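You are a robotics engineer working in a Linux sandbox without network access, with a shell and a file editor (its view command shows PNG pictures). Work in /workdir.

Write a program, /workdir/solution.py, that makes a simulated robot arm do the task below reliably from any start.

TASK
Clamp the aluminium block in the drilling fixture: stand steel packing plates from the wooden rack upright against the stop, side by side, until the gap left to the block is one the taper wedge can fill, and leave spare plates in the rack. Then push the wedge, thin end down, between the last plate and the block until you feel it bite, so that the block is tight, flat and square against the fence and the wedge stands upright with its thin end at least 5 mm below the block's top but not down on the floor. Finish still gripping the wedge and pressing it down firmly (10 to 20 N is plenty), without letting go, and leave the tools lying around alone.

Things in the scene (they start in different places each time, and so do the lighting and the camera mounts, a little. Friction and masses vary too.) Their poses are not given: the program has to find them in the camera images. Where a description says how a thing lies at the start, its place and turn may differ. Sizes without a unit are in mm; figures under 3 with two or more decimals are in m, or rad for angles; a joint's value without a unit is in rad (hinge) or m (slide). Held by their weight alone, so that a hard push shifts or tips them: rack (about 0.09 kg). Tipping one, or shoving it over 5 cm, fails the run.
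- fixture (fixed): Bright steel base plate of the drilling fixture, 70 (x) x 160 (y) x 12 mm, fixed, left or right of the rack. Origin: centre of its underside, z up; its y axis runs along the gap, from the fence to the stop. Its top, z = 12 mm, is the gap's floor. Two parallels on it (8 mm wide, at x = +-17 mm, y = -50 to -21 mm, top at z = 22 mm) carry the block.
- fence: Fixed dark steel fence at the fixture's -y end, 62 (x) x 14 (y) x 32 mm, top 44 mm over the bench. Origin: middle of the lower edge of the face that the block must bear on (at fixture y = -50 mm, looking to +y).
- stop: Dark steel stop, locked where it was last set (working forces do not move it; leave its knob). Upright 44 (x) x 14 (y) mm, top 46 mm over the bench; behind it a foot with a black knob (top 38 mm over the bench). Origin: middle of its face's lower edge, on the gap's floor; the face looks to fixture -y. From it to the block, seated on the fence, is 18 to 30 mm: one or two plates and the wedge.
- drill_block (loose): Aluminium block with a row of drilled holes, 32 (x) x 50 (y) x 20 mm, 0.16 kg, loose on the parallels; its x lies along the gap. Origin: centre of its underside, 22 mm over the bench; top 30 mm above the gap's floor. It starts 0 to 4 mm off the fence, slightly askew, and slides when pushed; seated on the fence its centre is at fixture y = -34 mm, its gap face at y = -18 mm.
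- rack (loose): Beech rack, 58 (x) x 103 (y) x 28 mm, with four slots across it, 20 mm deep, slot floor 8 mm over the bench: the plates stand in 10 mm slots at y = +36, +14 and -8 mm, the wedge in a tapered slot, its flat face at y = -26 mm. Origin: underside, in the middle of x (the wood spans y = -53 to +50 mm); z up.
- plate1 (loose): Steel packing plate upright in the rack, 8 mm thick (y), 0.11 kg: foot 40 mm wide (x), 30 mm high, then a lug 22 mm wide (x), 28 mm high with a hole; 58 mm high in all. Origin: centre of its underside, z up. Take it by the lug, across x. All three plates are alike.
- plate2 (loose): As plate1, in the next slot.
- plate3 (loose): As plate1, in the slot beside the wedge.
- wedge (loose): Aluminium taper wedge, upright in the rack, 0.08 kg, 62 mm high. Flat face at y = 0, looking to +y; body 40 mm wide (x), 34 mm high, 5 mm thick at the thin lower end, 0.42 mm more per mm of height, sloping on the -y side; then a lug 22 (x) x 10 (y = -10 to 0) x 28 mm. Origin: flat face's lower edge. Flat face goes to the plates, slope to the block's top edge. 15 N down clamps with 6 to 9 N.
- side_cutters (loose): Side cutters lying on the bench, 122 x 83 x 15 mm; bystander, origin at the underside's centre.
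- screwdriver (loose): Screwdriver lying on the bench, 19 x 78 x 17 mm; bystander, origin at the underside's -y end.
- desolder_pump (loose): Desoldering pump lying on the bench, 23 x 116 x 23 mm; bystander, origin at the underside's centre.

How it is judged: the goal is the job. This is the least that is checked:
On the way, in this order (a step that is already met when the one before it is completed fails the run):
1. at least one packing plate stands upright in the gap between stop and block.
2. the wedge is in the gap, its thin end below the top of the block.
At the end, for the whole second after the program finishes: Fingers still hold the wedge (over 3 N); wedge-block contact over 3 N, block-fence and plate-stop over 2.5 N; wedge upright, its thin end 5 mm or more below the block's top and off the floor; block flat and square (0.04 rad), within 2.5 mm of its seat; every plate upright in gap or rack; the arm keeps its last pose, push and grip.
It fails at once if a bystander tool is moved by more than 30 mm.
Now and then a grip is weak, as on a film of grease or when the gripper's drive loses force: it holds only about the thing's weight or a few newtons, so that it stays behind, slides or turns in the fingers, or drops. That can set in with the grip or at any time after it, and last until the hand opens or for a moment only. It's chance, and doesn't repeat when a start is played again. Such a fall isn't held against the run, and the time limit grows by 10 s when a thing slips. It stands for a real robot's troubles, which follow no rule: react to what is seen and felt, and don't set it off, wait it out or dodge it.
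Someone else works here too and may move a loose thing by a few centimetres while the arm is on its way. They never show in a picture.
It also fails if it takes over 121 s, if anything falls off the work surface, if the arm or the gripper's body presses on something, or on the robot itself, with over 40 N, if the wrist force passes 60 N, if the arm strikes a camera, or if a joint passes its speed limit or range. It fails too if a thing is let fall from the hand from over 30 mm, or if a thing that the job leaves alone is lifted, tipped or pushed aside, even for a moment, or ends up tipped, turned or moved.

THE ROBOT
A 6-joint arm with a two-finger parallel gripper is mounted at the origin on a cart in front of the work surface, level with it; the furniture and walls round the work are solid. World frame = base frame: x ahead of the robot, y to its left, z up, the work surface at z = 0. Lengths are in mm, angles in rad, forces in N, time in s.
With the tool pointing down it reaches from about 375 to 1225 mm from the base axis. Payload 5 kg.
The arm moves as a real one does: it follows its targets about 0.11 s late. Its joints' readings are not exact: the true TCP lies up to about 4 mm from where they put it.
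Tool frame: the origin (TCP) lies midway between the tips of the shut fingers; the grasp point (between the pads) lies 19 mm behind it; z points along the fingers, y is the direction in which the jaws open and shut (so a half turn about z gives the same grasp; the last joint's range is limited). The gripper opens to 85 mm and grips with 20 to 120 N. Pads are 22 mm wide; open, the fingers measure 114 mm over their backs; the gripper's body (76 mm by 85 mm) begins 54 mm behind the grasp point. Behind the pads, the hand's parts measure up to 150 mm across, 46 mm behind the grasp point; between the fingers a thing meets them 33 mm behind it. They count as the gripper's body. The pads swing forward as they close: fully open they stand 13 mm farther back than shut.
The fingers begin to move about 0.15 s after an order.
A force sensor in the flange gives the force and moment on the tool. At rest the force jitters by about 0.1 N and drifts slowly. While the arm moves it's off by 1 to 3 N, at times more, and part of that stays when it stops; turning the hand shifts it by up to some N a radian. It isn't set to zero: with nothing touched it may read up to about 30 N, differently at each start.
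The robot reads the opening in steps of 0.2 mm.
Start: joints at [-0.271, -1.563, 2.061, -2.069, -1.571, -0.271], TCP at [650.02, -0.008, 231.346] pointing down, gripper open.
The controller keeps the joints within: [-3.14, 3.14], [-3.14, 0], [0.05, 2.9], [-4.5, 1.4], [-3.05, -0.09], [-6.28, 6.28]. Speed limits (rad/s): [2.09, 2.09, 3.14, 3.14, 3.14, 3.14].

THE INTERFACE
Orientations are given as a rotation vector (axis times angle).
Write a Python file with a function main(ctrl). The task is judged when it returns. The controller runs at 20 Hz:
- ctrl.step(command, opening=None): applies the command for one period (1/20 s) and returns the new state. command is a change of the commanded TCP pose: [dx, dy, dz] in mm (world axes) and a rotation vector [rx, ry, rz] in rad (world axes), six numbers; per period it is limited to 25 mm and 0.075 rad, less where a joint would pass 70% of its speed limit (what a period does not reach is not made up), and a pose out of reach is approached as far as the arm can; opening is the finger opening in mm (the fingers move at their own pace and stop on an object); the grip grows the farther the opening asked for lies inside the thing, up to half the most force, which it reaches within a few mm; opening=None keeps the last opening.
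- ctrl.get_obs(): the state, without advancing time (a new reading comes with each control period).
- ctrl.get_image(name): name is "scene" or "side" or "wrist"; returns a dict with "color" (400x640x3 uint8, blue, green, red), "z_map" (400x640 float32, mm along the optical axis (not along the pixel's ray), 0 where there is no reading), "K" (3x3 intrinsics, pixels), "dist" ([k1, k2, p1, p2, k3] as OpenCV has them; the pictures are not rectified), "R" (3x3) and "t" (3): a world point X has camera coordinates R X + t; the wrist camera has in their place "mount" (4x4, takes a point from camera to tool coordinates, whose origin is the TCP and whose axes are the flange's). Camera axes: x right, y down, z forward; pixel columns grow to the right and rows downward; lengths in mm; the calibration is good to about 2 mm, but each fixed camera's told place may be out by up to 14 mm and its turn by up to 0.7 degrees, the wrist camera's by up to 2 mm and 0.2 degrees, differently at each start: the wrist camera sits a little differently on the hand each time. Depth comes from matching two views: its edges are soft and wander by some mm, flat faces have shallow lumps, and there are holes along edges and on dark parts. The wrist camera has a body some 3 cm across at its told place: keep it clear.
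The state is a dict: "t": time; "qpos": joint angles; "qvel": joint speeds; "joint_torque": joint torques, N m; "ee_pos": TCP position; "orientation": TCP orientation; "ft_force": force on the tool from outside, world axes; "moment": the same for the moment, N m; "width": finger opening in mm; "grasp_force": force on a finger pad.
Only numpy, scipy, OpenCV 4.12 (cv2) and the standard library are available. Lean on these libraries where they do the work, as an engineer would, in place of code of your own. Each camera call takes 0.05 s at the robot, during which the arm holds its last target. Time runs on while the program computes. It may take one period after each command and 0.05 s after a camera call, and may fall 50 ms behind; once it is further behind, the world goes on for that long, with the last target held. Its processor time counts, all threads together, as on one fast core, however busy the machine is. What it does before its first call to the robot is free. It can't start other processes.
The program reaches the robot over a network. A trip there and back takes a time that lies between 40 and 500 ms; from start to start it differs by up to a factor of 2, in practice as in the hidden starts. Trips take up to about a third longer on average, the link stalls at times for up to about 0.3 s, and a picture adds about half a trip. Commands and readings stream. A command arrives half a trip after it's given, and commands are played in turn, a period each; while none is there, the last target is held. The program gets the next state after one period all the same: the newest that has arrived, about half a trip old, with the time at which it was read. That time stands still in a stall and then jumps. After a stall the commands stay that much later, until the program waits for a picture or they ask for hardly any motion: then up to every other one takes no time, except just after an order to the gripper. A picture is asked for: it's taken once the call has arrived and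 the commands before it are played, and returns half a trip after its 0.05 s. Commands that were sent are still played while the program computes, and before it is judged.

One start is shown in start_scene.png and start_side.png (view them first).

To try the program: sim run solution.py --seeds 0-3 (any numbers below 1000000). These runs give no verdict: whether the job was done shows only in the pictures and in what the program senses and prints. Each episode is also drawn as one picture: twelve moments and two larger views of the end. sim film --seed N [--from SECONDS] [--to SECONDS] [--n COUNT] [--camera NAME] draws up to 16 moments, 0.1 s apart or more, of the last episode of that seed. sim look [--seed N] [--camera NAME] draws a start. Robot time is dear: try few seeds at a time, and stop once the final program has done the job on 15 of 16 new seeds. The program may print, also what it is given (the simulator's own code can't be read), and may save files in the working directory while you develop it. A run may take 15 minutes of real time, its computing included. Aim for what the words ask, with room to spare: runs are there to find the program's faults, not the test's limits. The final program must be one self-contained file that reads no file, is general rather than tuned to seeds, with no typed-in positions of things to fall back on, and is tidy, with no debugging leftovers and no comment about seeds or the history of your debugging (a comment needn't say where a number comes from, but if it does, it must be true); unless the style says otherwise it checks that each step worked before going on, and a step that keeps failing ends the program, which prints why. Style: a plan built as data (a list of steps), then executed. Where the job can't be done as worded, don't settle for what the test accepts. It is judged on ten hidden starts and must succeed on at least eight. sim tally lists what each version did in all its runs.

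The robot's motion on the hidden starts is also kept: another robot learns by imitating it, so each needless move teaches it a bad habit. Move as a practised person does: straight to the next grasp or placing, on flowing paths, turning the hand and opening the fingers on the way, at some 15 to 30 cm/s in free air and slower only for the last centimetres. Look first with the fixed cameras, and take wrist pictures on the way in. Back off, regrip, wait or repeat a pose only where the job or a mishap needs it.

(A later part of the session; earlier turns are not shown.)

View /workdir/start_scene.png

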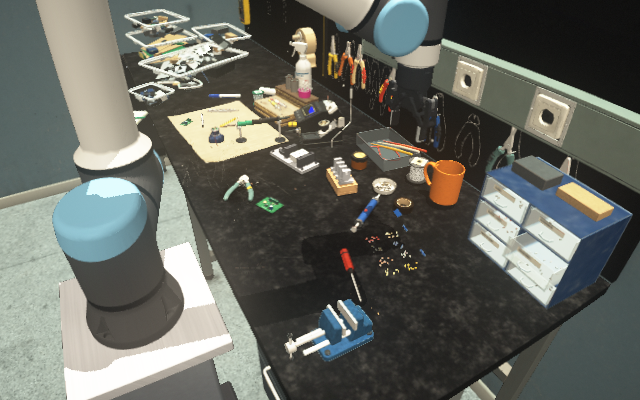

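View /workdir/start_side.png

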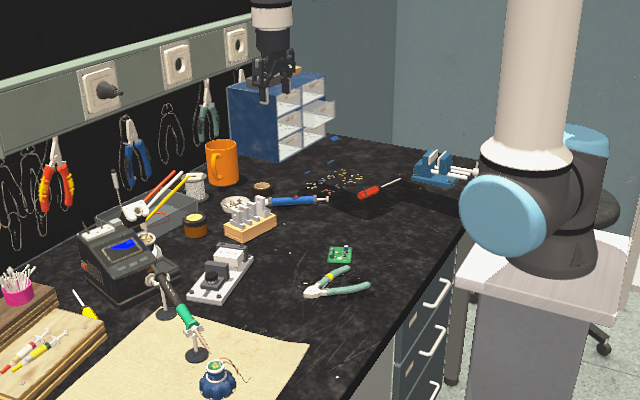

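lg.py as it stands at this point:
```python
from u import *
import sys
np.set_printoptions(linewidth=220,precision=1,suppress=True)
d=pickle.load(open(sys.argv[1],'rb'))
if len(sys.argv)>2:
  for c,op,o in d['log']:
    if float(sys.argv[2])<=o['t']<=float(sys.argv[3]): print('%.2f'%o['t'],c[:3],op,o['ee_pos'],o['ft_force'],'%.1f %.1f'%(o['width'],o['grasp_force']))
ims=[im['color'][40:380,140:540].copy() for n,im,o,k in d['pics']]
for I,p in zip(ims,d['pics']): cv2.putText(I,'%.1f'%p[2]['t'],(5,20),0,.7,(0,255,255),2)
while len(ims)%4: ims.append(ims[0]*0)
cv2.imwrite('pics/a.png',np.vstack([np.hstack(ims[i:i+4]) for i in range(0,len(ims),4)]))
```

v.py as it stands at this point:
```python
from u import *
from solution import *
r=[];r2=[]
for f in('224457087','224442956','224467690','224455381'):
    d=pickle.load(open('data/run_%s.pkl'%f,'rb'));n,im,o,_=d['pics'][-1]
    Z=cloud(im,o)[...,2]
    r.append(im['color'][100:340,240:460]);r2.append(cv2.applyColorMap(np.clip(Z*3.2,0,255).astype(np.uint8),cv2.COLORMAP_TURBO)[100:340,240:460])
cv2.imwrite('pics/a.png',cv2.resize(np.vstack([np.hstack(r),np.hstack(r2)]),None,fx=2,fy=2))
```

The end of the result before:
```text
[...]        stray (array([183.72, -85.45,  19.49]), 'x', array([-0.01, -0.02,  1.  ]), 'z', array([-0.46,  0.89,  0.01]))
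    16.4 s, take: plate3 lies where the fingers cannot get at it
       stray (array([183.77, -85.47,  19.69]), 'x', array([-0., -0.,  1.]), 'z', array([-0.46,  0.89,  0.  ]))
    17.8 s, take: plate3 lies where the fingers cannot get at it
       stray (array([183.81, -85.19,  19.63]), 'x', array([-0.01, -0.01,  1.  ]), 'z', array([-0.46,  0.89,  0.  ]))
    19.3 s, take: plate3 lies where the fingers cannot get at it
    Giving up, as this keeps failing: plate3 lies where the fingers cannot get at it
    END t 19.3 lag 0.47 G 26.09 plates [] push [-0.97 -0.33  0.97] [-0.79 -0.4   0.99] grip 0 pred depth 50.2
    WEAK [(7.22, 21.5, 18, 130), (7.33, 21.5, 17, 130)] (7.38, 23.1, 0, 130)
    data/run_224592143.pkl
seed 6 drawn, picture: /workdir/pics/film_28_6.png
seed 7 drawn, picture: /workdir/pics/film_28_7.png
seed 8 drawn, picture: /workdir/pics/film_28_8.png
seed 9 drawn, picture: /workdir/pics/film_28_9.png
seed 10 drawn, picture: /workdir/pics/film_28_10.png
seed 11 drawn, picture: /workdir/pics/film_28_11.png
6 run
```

```bash
cd /workdir; for f in 224644266 224554918 224590305 224677359 224592143; do python3 lg.py data/run_$f.pkl; cp pics/a.png pics/r_$f.png; done; sim film --seed 6 --from 15 --to 25 --n 12 --camera side; python3 - <<'E'
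import pickle,cv2,numpy as np
r=[]
for f,ks in(('224644266',(6,7,8,9,10)),('224554918',(3,4,5)),('224590305',(2,3,4,5)),('224677359',(4,6,7,8,9,10)),('224592143',(2,3))):
    d=pickle.load(open('data/run_%s.pkl'%f,'rb'))
    for k in ks:
        I=cv2.resize(d['pics'][k][1]['color'],(480,300));cv2.putText(I,'%s %d %.1f'%(f[-4:],k,d['pics'][k][2]['t']),(5,20),0,.7,(0,255,255),2);r.append(I)
cv2.imwrite('pics/b.png',np.vstack([np.hstack(r[i:i+4]) for i in range(0,20,4)]))
E
```

View /workdir/pics/b.png

View /workdir/pics/film_28_6.png

```text
picture: /workdir/pics/part_0_6.png
```

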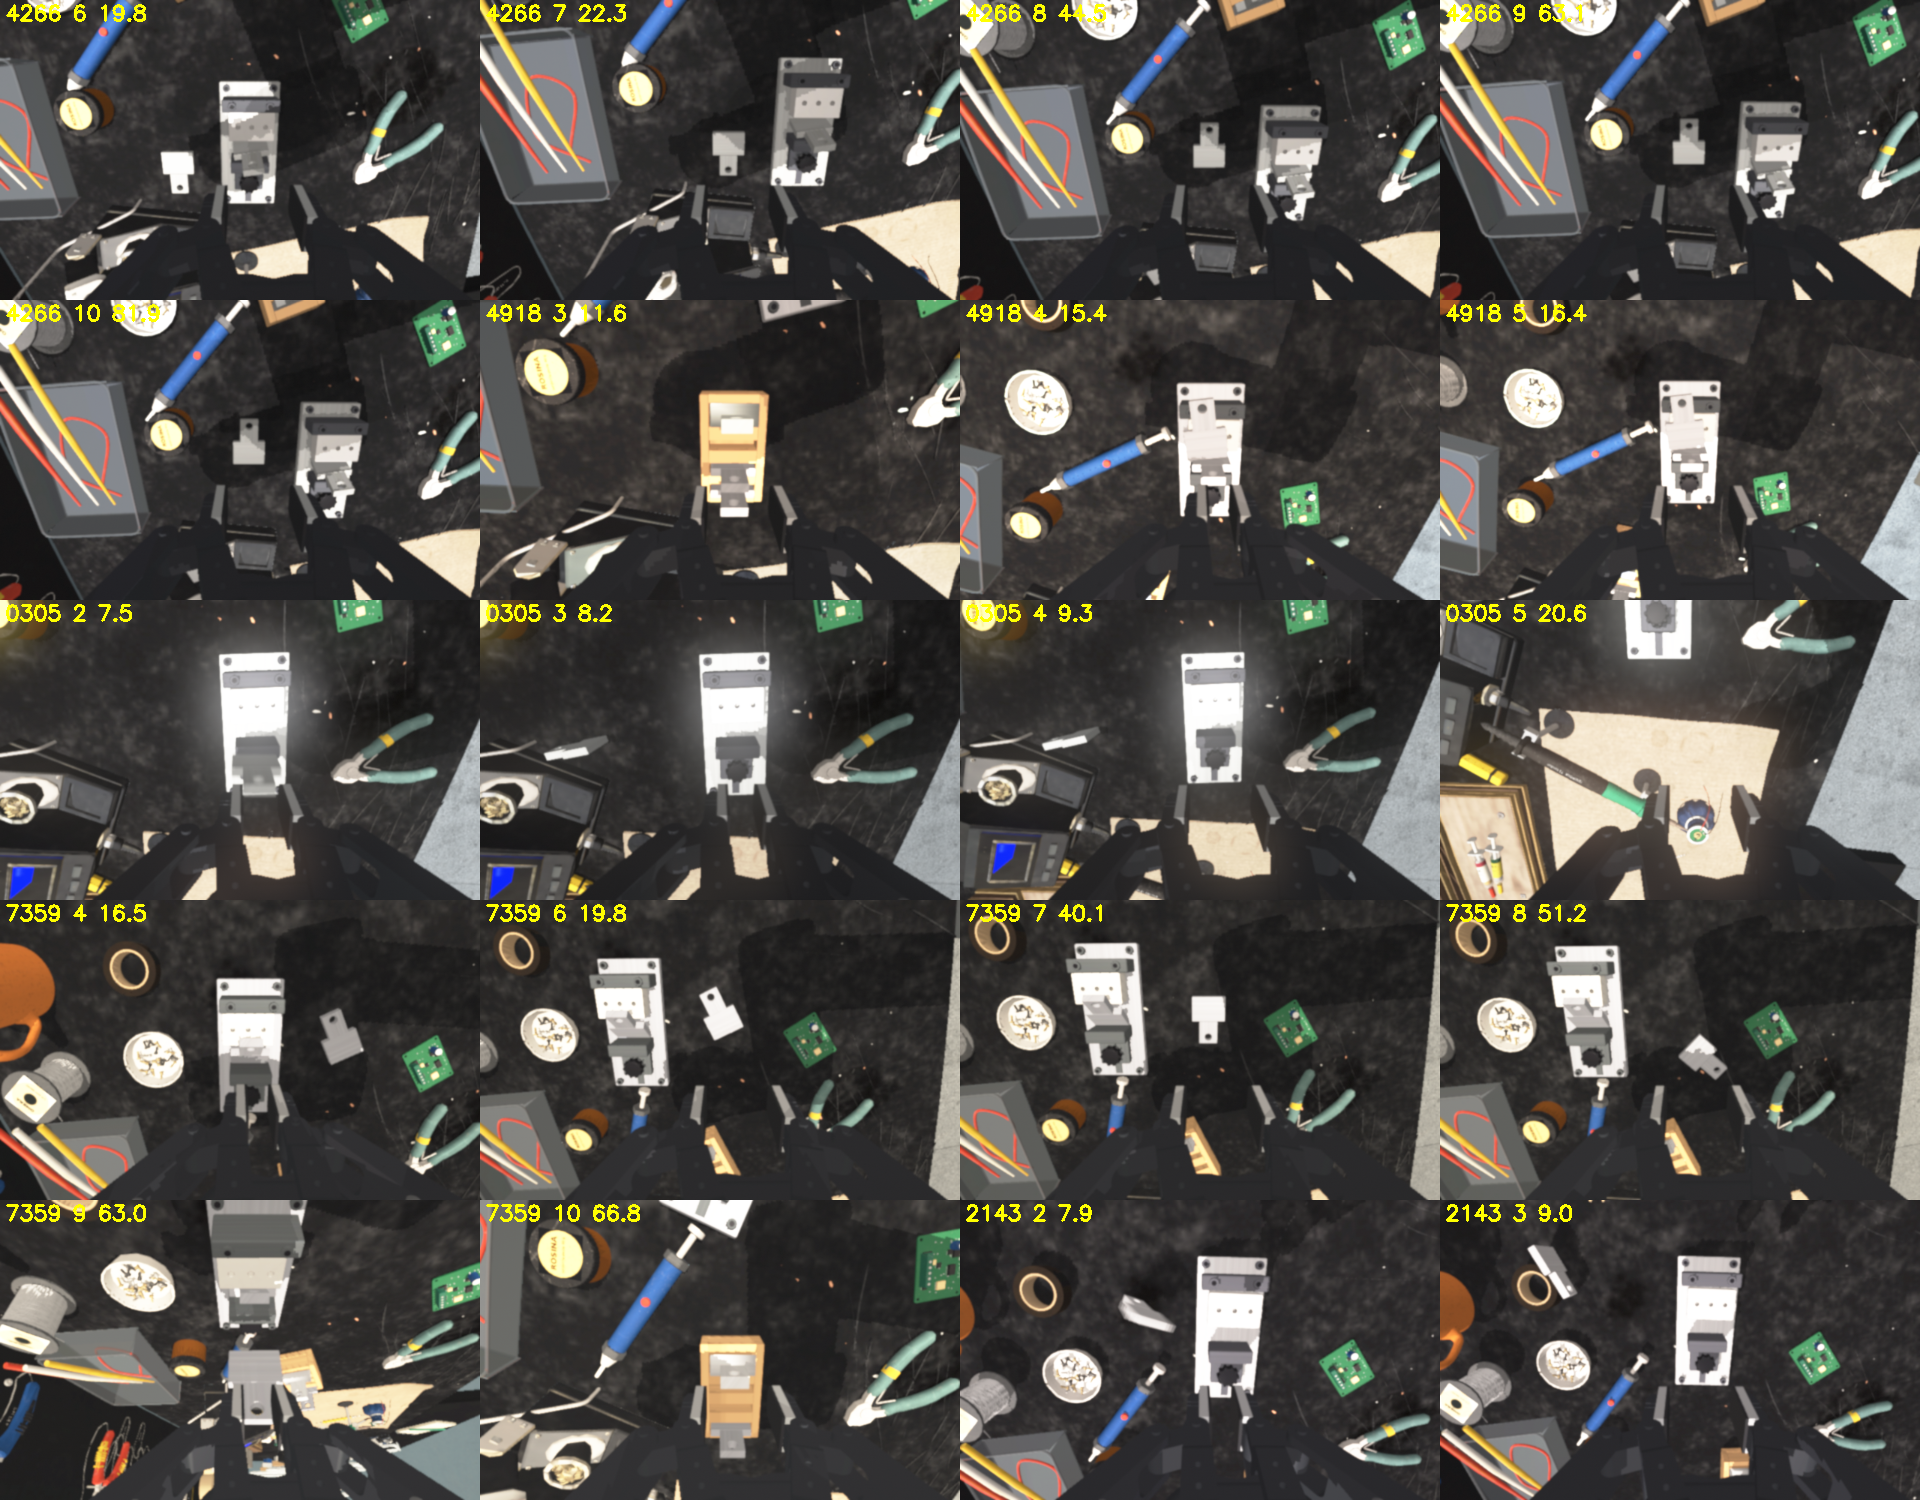

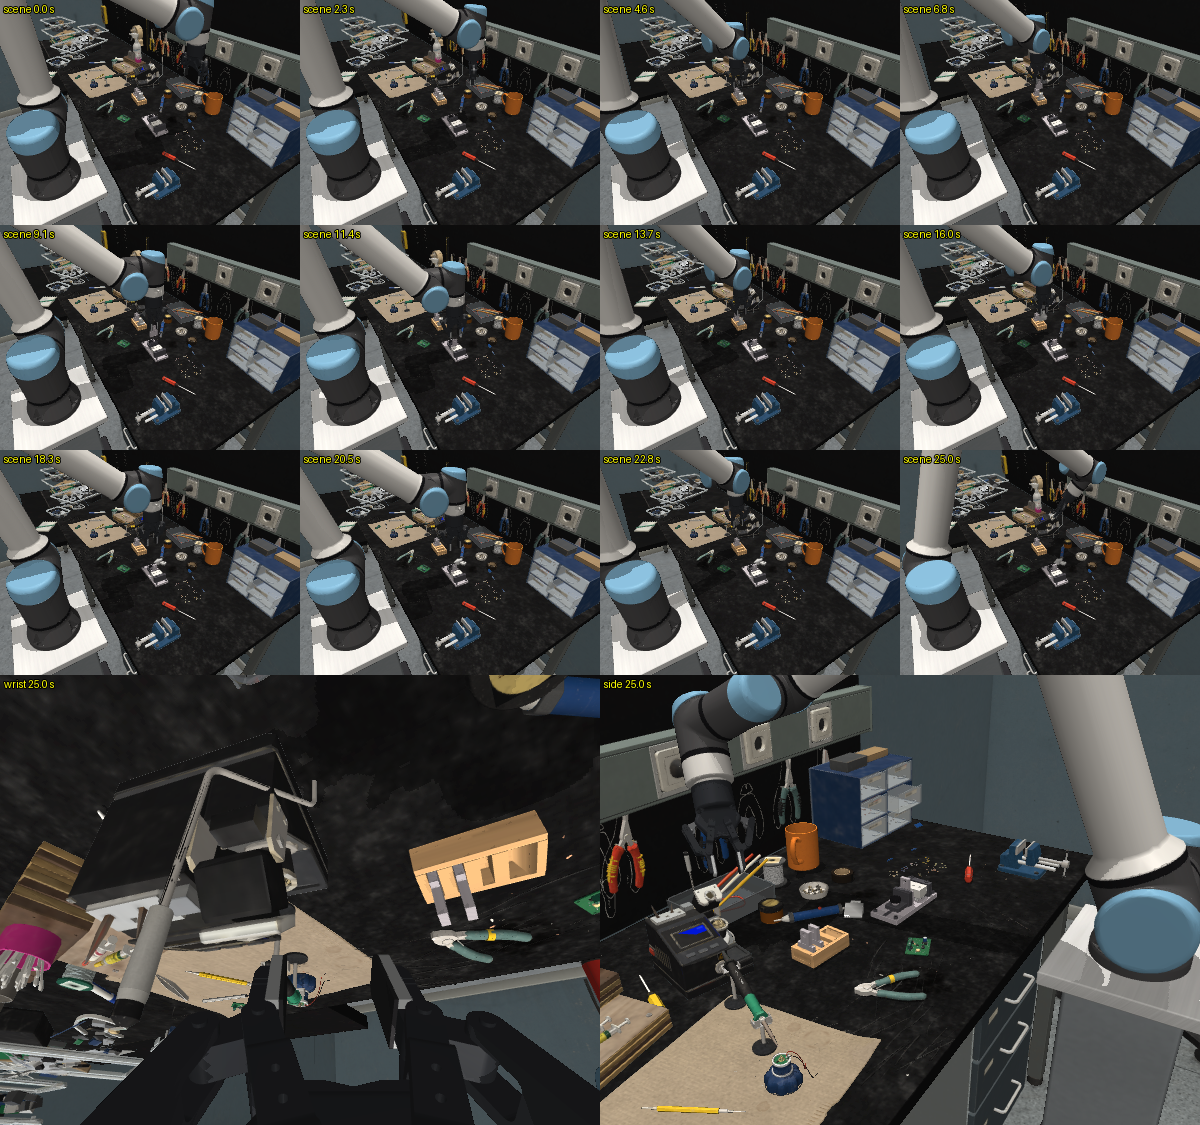

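```bash
cd /workdir; cp solution.py sol_v1.py; cat > rp.py <<'E'
import pickle,sys,copy,importlib,numpy as np
np.set_printoptions(precision=2,suppress=True,linewidth=200)
class Done(Exception):pass
class Replay:
    def __init__(s,d): s.d=d;s.i=0;s.p=0;s.o=d['pics'][0][2]
    def get_obs(s): return s.o
    def step(s,c,op=None):
        if s.i>=len(s.d['log']): raise Done
        s.o=s.d['log'][s.i][2];s.i+=1;return s.o
    def get_image(s,n):
        if s.p>=len(s.d['pics']): raise Done
        n,im,s.o,s.i=s.d['pics'][s.p];s.p+=1;return im
def states(f,S):
    "job state and view at each wrist look"
    d=pickle.load(open('data/run_%s.pkl'%f,'rb'));r=Replay(d);job=S.Job(r);out={};lk=job.look
    def look():
        v=lk();out[r.p-1]=({k:copy.deepcopy(x) for k,x in vars(job).items() if k not in('arm','look','rack_finder','fixture_finder')},v.points,v.eye,r.o);return v
    job.look=look
    try: S.execute(S.make_plan(),job)
    except Done: pass
    return out
if __name__=='__main__':
    S=importlib.import_module(sys.argv[1])
    for f in sys.argv[2:]: print(f);pickle.dump(states(f,S),open('data/st_%s.pkl'%f,'wb'))
E
OMP_NUM_THREADS=1 python3 rp.py sol_v1 224644266 224554918 224590305 224677359 224592143 | cut -c1-100
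python3 lg.py data/run_224644266.pkl 52.5 57.2 | awk 'NR%3==0';echo; python3 lg.py data/run_224677359.pkl 62.9 66 | awk 'NR%2==0'; python3 - <<'E'
import pickle,numpy as np
d=pickle.load(open('data/run_224677359.pkl','rb'))
F=np.array([o['ft_force'] for c,op,o in d['log']]);n=np.linalg.norm(F-F[0],axis=1)
print([(round(d['log'][i][2]['t'],1),int(n[i])) for i in np.flatnonzero(n>15)][::3])
E
```

View /workdir/pics/r_224677359.png

```text
224644266
9.5 s, stand: plate3 was not felt to stand
18.6 s, carry: plate2 slipped out of the fingers
19.8 s, take: plate3 does not stand upright in the gap
38.7 s, take: plate2 was laid where the hand has room
57.2 s, carry: plate2 slipped out of the fingers
75.9 s, carry: plate2 slipped out of the fingers
95.0 s, carry: plate2 slipped out of the fingers
Giving up, as this keeps failing: plate2 slipped out of the fingers
224554918
15.4 s, carry: plate2 slipped out of the fingers
16.4 s, take: the fixture cannot be made out
17.3 s, take: the fixture cannot be made out
18.2 s, take: the fixture cannot be made out
19.0 s, take: the fixture cannot be made out
19.8 s, take: the fixture cannot be made out
Giving up, as this keeps failing: the fixture cannot be made out
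224590305
8.2 s, carry: plate3 slipped out of the fingers
16.7 s, take: no firm grip on plate3
27.0 s, take: plate3 is nowhere to be seen
36.2 s, take: plate3 is nowhere to be seen
45.5 s, take: plate3 lies where the fingers cannot get at it
47.3 s, take: plate3 lies where the fingers cannot get at it
Giving up, as this keeps failing: plate3 lies where the fingers cannot get at it
224677359
16.5 s, carry: plate2 slipped out of the fingers
17.7 s, take: plate3 does not stand upright in the gap
38.1 s, take: plate2 was laid where the hand has room
49.1 s, carry: plate2 slipped out of the fingers
70.7 s, carry: plate2 does not stand upright in the gap
71.6 s, carry: plate2 does not stand upright in the gap
72.6 s, carry: plate2 does not stand upright in the gap
73.5 s, carry: plate2 does not stand upright in the gap
74.4 s, carry: plate2 does not stand upright in the gap
75.3 s, carry: plate2 does not stand upright in the gap
Giving up, as this keeps failing: plate2 does not stand upright in the gap
224592143
7.9 s, carry: plate3 slipped out of the fingers
9.0 s, take: plate3 lies where the fingers cannot get at it
14.0 s, take: plate3 lies where the fingers cannot get at it
16.4 s, take: plate3 lies where the fingers cannot get at it
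17.8 s, take: plate3 lies where the fingers cannot get at it
19.3 s, take: plate3 lies where the fingers cannot get at it
Giving up, as this keeps failing: plate3 lies where the fingers cannot get at it
52.60 [ 0.   0.  -0.1] 40.0 [616.4 280.3  13.6] [  0.4 -12.9   2.5] 40.0 0.0
52.76 [ 0.   0.  -0.1] 40.0 [616.4 280.3  13.3] [  0.7 -12.5   2. ] 40.0 0.0
52.92 [ 0.   0.  -0.1] 40.0 [616.4 280.3  13. ] [  0.7 -12.4   1.9] 40.0 0.0
53.08 [ 0.   0.  -0.1] 40.0 [616.4 280.3  12.7] [  0.5 -12.4   2. ] 40.0 0.0
53.23 [ 0.   0.  -0.1] 40.0 [616.4 280.3  12.4] [  0.5 -12.4   2. ] 40.0 0.0
53.37 [ 0.   0.  -0.1] 40.0 [616.4 280.3  12.2] [  0.6 -12.4   2.3] 40.0 0.0
53.52 [ 0.   0.  -0.1] 40.0 [616.4 280.3  11.9] [  0.2 -12.2   2.4] 40.0 0.0
53.67 [ 0.   0.  -0.1] 40.0 [616.4 280.3  11.6] [  0.2 -12.4   2.5] 40.0 0.0
53.83 [ 0.   0.  -0.1] 40.0 [616.4 280.3  11.3] [  0.1 -12.3   2.7] 40.0 0.0
53.97 [ 0.   0.  -0.1] 40.0 [616.4 280.3  11.1] [  0.2 -12.4   2.9] 40.0 0.0
54.12 [ 0.   0.  -0.1] 40.0 [616.4 280.3  10.8] [  0.2 -12.5   2.6] 40.0 0.0
54.28 [ 0.   0.  -0.1] 40.0 [616.4 280.3  10.5] [  0.3 -12.4   2.2] 40.0 0.0
54.40 [ 0.   0.  -0.1] 40.0 [616.4 280.3  10.3] [  0.6 -12.5   2.6] 40.0 0.0
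54.57 [ 0.   0.  -0.1] 40.0 [616.4 280.3  10. ] [  0.1 -12.5   2.7] 40.0 0.0
54.72 [ 0.   0.  -0.1] 40.0 [616.4 280.3   9.7] [  0.  -12.7   2.4] 40.0 0.0
54.82 [ 0.   0.  -0.1] 40.0 [616.4 280.3   9.5] [  0.3 -12.6   1.8] 40.0 0.0
55.03 [ 0.   0.  -0.1] 40.0 [616.4 280.3   9.1] [  0.4 -12.6   1.9] 40.0 0.0
55.17 [ 0.   0.  -0.1] 40.0 [616.4 280.3   8.9] [  0.6 -12.5   1.8] 40.0 0.0
55.32 [ 0.   0.  -0.1] 40.0 [616.4 280.3   8.6] [  0.8 -12.5   2. ] 40.0 0.0
55.48 [0. 0. 0.] 40.0 [616.4 280.3   8.3] [  0.9 -12.1   2. ] 40.0 0.0
55.62 [0. 0. 0.] 40.0 [616.4 280.3   8. ] [  0.9 -12.1   2.1] 40.0 0.0
55.77 [0. 0. 0.] 40.0 [616.4 280.3   7.7] [  1.1 -12.4   2.1] 40.0 0.0
55.92 [0. 0. 0.] 40.0 [616.4 280.3   7.6] [  0.9 -12.5   2.3] 40.0 0.0
56.04 [0.  0.  1.3] 40.0 [616.4 280.3   7.6] [  0.9 -12.4   2. ] 40.0 0.0
56.22 [0. 0. 0.] 14.0 [616.4 280.3   7.6] [  0.9 -12.5   2.1] 40.0 0.0
56.38 [0. 0. 0.] 14.0 [616.4 280.3   7.6] [  0.9 -12.4   2. ] 40.0 0.0
56.52 [0. 0. 0.] 14.0 [616.4 280.3   8.7] [  0.4 -12.9   1.5] 40.0 0.0
56.66 [0. 0. 0.] 14.0 [616.4 280.3  10.6] [  0.4 -12.    1.8] 40.0 0.0
56.82 [0. 0. 0.] 14.0 [616.4 280.3  10.8] [  0.6 -12.1   1.7] 30.4 0.0
56.98 [0.  0.  0.2] 14.0 [616.6 280.3  11. ] [  0.1 -12.6   5.3] 18.0 58.5
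57.12 [0.  0.  0.6] 14.0 [616.6 280.3  11. ] [  0.2 -12.5   5.4] 18.0 58.5

63.23 [-0.4 -0.6  0.6] 14.0 [592.1 123.6 129.9] [ 6.5 22.9 12.8] 18.4 58.7
63.32 [-0.4 -0.7 -0.4] 14.0 [592.1 123.6 129.9] [ 6.5 23.  12.7] 18.4 58.7
63.43 [ 0.  -0.  -4.3] 14.0 [592.1 123.6 129.9] [ 6.7 23.1 12.8] 18.4 58.7
63.52 [ 0.  -0.  -7.3] 14.0 [592.  123.6 129.9] [ 6.3 21.6 11.6] 18.4 58.8
63.60 [ 0.  -0.  -8.5] 14.0 [591.3 123.  129.7] [ 6.4 21.7 11.5] 18.4 58.8
63.73 [ 0.  -0.  -7.3] 14.0 [590.8 121.7 129.9] [ 6.5 24.7 14.2] 18.4 58.8
63.81 [ 0.   0.  -4.3] 14.0 [590.9 121.6 126. ] [ 5.9 23.4 14.5] 18.4 58.8
63.92 [ 0.1  0.4 -1.8] 14.0 [590.9 121.3 113.5] [ 6.5 23.6 13.1] 18.4 58.8
64.03 [ 0.1  0.7 -1.3] 14.0 [590.9 121.1  96.4] [ 6.5 22.  13.5] 18.4 58.8
64.13 [ 0.1  0.5 -1. ] 14.0 [590.9 121.1  80.3] [ 7.  24.5 13.7] 18.4 59.2
64.22 [ 0.   0.1 -0.4] 14.0 [590.8 121.2  70.6] [ 6.4 24.  14.6] 18.4 60.6
64.33 [ 0.  -0.  -0.7] 14.0 [591.2 121.8  65.3] [ 6.9 27.1 19.5] 18.4 61.2
64.42 [ 0.  -0.  -0.1] 14.0 [591.7 122.9  62.4] [ 6.1 27.3 28.6] 18.4 63.0
64.53 [0. 0. 0.] 40.0 [592.5 123.9  60.7] [ 5.5 28.3 36.3] 18.4 64.9
64.62 [0. 0. 0.] 40.0 [592.9 124.4  59.8] [ 4.5 29.4 42. ] 18.4 66.6
64.71 [0.  0.  0.6] 40.0 [593.3 124.6  59.1] [ 2.8 31.  50.8] 18.4 69.2
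64.83 [0.  0.  6.6] 40.0 [593.5 124.7  58.5] [ 5.2 33.6 48.2] 18.4 70.7
64.92 [-0.   0.   8.7] 40.0 [593.3 124.6  58.2] [11.4 32.3 31.2] 23.1 8.7
65.00 [-0.2  1.2  3.3] 40.0 [592.9 124.5  57.7] [ 9.4 29.6 25.1] 34.2 5.8
65.12 [-0.8  4.5  0. ] 40.0 [591.8 124.5  58.2] [ 6.6 26.2 13.1] 40.0 1.6
65.23 [-1.5  8.6  0. ] 40.0 [591.4 124.4  67.9] [ 6.4 23.  12.8] 40.0 0.0
65.33 [-2.1 12.4  0. ] 40.0 [591.6 124.4  81.8] [ 6.  23.3 13.3] 40.0 0.0
65.42 [-2.6 14.9  0. ] 40.0 [591.7 126.1  92.1] [ 6.7 21.8 13.9] 40.0 0.0
65.52 [-2.7 15.7  0. ] 40.0 [590.5 132.1  94.6] [ 6.5 21.  12.5] 40.0 0.0
65.62 [-2.5 14.8  0. ] 40.0 [587.8 147.2  94.8] [ 5.5 19.6 12.2] 40.0 0.0
65.73 [-2.1 12.1  0. ] 40.0 [583.7 171.2  94.7] [ 7.1 20.9 14.8] 40.0 0.0
65.83 [-1.4  8.4  0. ] 40.0 [578.9 199.2  94.7] [ 6.8 20.6 12.3] 40.0 0.0
65.93 [-0.7  4.3  0. ] 40.0 [573.7 229.8  94.7] [ 6.6 22.7 12.7] 40.0 0.0
[(29.3, 15), (29.5, 34), (29.6, 54), (47.5, 16), (47.6, 26), (58.9, 19), (64.4, 17), (64.6, 28), (64.7, 39), (64.9, 38), (65.0, 15)]
```

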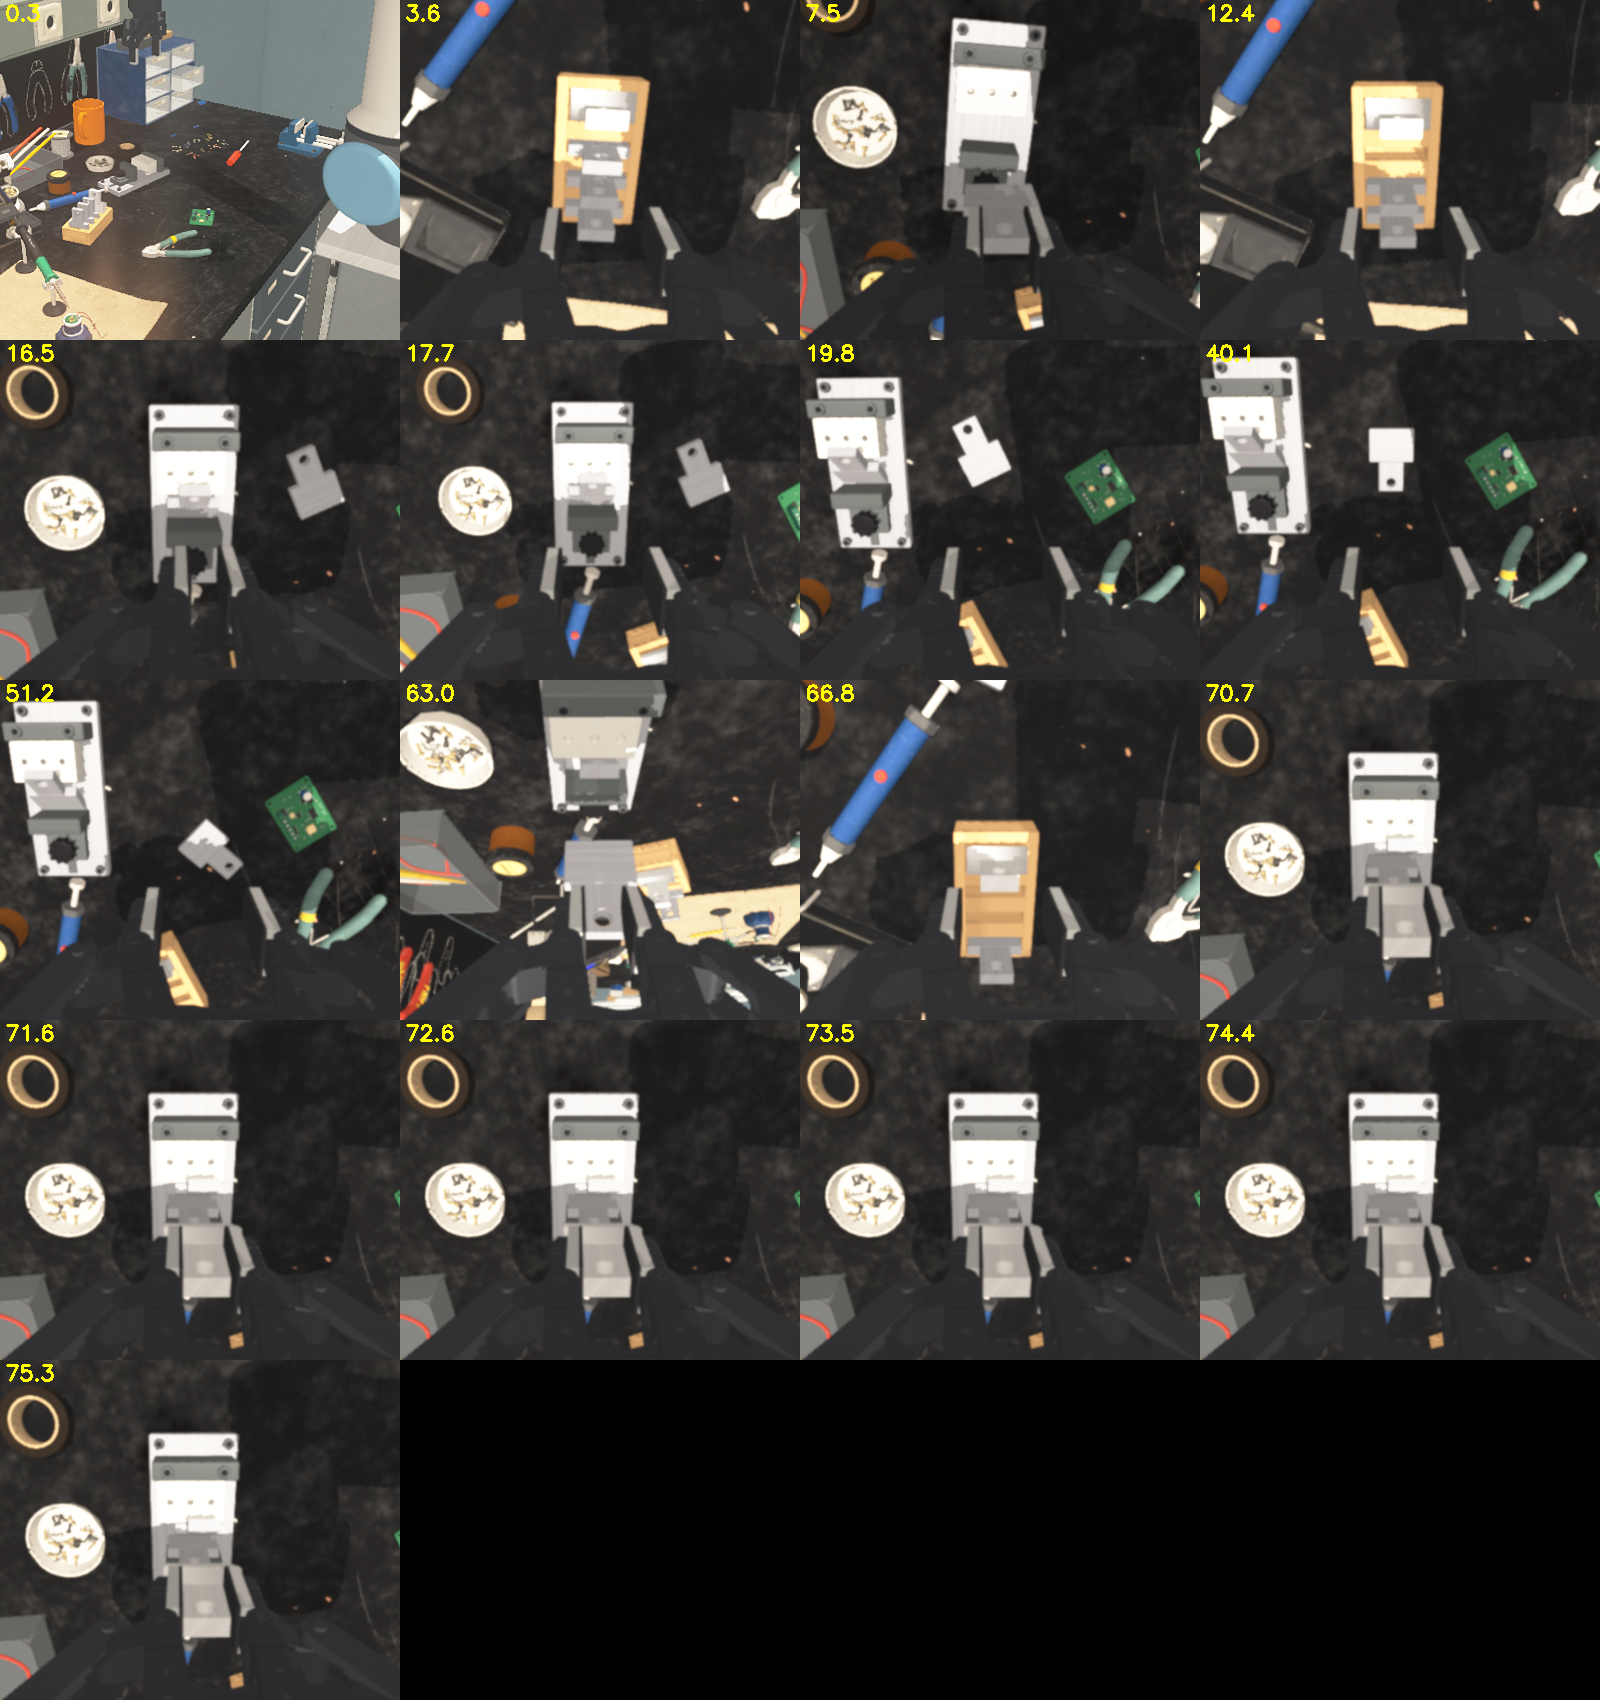

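```bash
cd /workdir; python3 lg.py data/run_224677359.pkl 27.6 30.2 | awk 'NR%2==0';echo;  python3 lg.py data/run_224677359.pkl 46 49.2 | awk 'NR%2==0'; cat > v.py <<'E'
from rp import *
import sol_v1 as S
st=pickle.load(open('data/st_224554918.pkl','rb'));j,P,e,o=st[5]
job=S.Job.__new__(S.Job);vars(job).update(j);v=S.View(P,e);f0=job.fixture
try: job.see_fixture(v,contents=False)
except S.Mishap as m: print(m)
print(np.linalg.inv(f0)@job.fixture)
print(v.agreement(S.FIXTURE,f0,job.scene('fixture')))
E
python3 v.py
```

```text
27.69 [ 0.   0.  -0.1] 40.0 [494.4 120.5   3.6] [ 5.8 19.3 13. ] 40.0 0.0
27.77 [ 0.   0.  -0.1] 40.0 [494.4 120.5   3.4] [ 5.9 19.4 12.7] 40.0 0.0
27.88 [ 0.   0.  -0.1] 40.0 [494.4 120.5   3.1] [ 6.1 19.3 12.6] 40.0 0.0
27.98 [ 0.   0.  -0.1] 40.0 [494.4 120.5   2.9] [ 6.1 19.3 13. ] 40.0 0.0
28.08 [ 0.   0.  -0.1] 40.0 [494.4 120.5   2.7] [ 6.2 19.4 12.8] 40.0 0.0
28.18 [ 0.   0.  -0.1] 40.0 [494.4 120.5   2.4] [ 6.  19.6 13.2] 40.0 0.0
28.29 [ 0.   0.  -0.1] 40.0 [494.4 120.5   2.2] [ 6.1 19.6 13.2] 40.0 0.0
28.39 [ 0.   0.  -0.1] 40.0 [494.4 120.5   1.9] [ 6.2 19.7 12.9] 40.0 0.0
28.48 [ 0.   0.  -0.1] 40.0 [494.4 120.5   1.7] [ 5.9 19.7 12.9] 40.0 0.0
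28.58 [ 0.   0.  -0.1] 40.0 [494.4 120.5   1.5] [ 6.  19.8 13.3] 40.0 0.0
28.69 [ 0.   0.  -0.1] 40.0 [494.4 120.5   1.2] [ 5.8 19.9 12.8] 40.0 0.0
28.78 [ 0.   0.  -0.1] 40.0 [494.4 120.5   1. ] [ 5.7 19.8 12.8] 40.0 0.0
28.89 [ 0.   0.  -0.1] 40.0 [494.4 120.5   0.7] [ 5.8 19.9 12.8] 40.0 0.0
28.99 [ 0.   0.  -0.1] 40.0 [494.4 120.5   0.5] [ 5.9 19.6 12.7] 40.0 0.0
29.08 [ 0.   0.  -0.1] 40.0 [494.4 120.5   0.3] [ 5.9 19.6 12.6] 40.0 0.0
29.18 [ 0.   0.  -0.1] 40.0 [494.4 120.5   0. ] [ 5.6 19.3 12.7] 40.0 0.0
29.28 [ 0.   0.  -0.1] 40.0 [494.5 120.5  -0.2] [ 1.6 19.7 22.8] 40.0 5.0
29.38 [0.  0.  1.3] 40.0 [494.6 120.5  -0.2] [-2.9 19.8 33.2] 40.0 10.2
29.48 [0.  0.  0.3] 40.0 [494.6 120.5  -0.3] [-7.4 20.  44.6] 40.0 15.8
29.58 [0. 0. 0.] 14.0 [494.7 120.5  -0.4] [-13.8  20.2  57.9] 40.0 22.5
29.69 [0. 0. 0.] 14.0 [494.7 120.5  -0.4] [-15.8  20.1  61. ] 40.0 24.1
29.78 [0. 0. 0.] 14.0 [494.4 120.5   0.2] [ 5.1 19.2 12.4] 40.0 0.0
29.89 [0. 0. 0.] 14.0 [494.5 120.5   1.6] [ 5.7 19.4 12.7] 40.0 0.0
29.99 [0. 0. 0.] 14.0 [494.5 120.5   1.9] [ 5.4 19.4 12.6] 36.4 0.0
30.08 [0. 0. 0.] 14.0 [494.4 120.5   1.9] [ 5.3 19.4 12.6] 22.9 0.0
30.18 [0.  0.  0.1] 14.0 [494.8 120.5   2.2] [ 5.5 19.5 18.1] 20.0 58.8

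46.04 [ 0.   0.  -0.1] 40.0 [485.9 177.1   9.9] [ 5.7 21.2 11.7] 40.0 0.0
46.13 [ 0.   0.  -0.1] 40.0 [485.9 177.1   9.7] [ 5.7 21.  11.8] 40.0 0.0
46.26 [ 0.   0.  -0.1] 40.0 [485.9 177.1   9.4] [ 5.9 20.8 12.1] 40.0 0.0
46.36 [ 0.   0.  -0.1] 40.0 [485.9 177.1   9.2] [ 5.9 20.8 12.1] 40.0 0.0
46.44 [ 0.   0.  -0.1] 40.0 [485.9 177.1   9. ] [ 6.1 21.  12.1] 40.0 0.0
46.57 [ 0.   0.  -0.1] 40.0 [485.9 177.1   8.6] [ 5.8 20.9 11.8] 40.0 0.0
46.65 [ 0.   0.  -0.1] 40.0 [485.9 177.1   8.4] [ 6.1 20.9 12.1] 40.0 0.0
46.75 [ 0.   0.  -0.1] 40.0 [485.9 177.1   8.2] [ 6.1 20.9 11.9] 40.0 0.0
46.84 [ 0.   0.  -0.1] 40.0 [485.9 177.1   8. ] [ 6.3 21.1 11.9] 40.0 0.0
46.97 [ 0.   0.  -0.1] 40.0 [485.9 177.1   7.7] [ 6.4 21.  11.6] 40.0 0.0
47.07 [ 0.   0.  -0.1] 40.0 [485.9 177.1   7.4] [ 6.5 20.8 11.7] 40.0 0.0
47.16 [ 0.   0.  -0.1] 40.0 [485.9 177.1   7.2] [ 6.3 21.2 11.7] 40.0 0.0
47.26 [ 0.   0.  -0.1] 40.0 [485.9 177.1   7. ] [ 4.6 21.9 16.9] 40.0 2.5
47.34 [0.  0.  1.3] 40.0 [485.9 177.1   6.9] [ 2.9 22.1 21.5] 40.0 4.8
47.46 [0.  0.  0.3] 40.0 [486.  177.1   6.8] [-0.  22.8 28.2] 40.0 8.2
47.56 [0. 0. 0.] 14.0 [486.  177.1   6.7] [-1.8 23.4 34.4] 40.0 11.3
47.66 [0. 0. 0.] 14.0 [486.  177.1   6.7] [-2.2 23.3 34.2] 40.0 11.1
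47.76 [0. 0. 0.] 14.0 [485.8 177.2   7.6] [ 6.  21.  12.1] 40.0 0.0
47.86 [0. 0. 0.] 14.0 [485.9 177.2   8.9] [ 5.8 20.9 12.3] 40.0 0.0
47.96 [0. 0. 0.] 14.0 [485.9 177.2   9.1] [ 5.4 21.2 11.9] 35.3 0.0
48.05 [0. 0. 0.] 14.0 [485.9 177.1   9.2] [ 6.1 21.6 12.9] 21.8 2.7
48.17 [0.  0.  0.2] 14.0 [486.  177.2   9.3] [ 5.3 21.2 15.5] 19.3 58.5
48.27 [0.  0.  2.5] 14.0 [486.  177.2   9.3] [ 5.3 21.5 15.7] 19.3 58.5
48.35 [0.  0.  6.3] 14.0 [486.  177.2   9.3] [ 6.2 21.2 13.8] 20.2 38.6
48.46 [0.  0.  9.8] 14.0 [486.  177.2   9.3] [ 6.  21.  13.5] 20.4 33.9
48.56 [ 0.   0.  11.7] 14.0 [485.8 177.1   9.6] [ 5.6 21.4 10.5] 20.4 33.7
48.66 [ 0.   0.  11.7] 14.0 [485.6 177.1  13.2] [ 6.4 19.9  9.6] 20.4 31.9
48.76 [ 0.1 -0.   9.6] 14.0 [485.6 177.   23.1] [ 5.2 20.4  8.9] 20.4 26.8
48.87 [ 0.4 -0.2  6.1] 14.0 [485.7 177.1  41.7] [ 6.7 20.9 10. ] 19.8 24.5
48.97 [ 0.6 -0.3  1.9] 14.0 [485.9 177.1  63.7] [ 4.9 21.  11.6] 14.2 0.0
49.07 [ 0.3 -0.1  0.3] 14.0 [486.1 177.2  86.7] [ 6.4 21.5 12.5] 14.0 0.0
49.16 [0.  0.  0.7] 40.0 [486.2 177.2 105.4] [ 5.8 20.9 12.5] 14.0 0.0
the fixture cannot be made out
[[ 1.    0.    0.   -0.15]
 [-0.    1.   -0.    0.01]
 [ 0.   -0.    1.    0.13]
 [ 0.    0.    0.    1.  ]]
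0.5205324909747292
```

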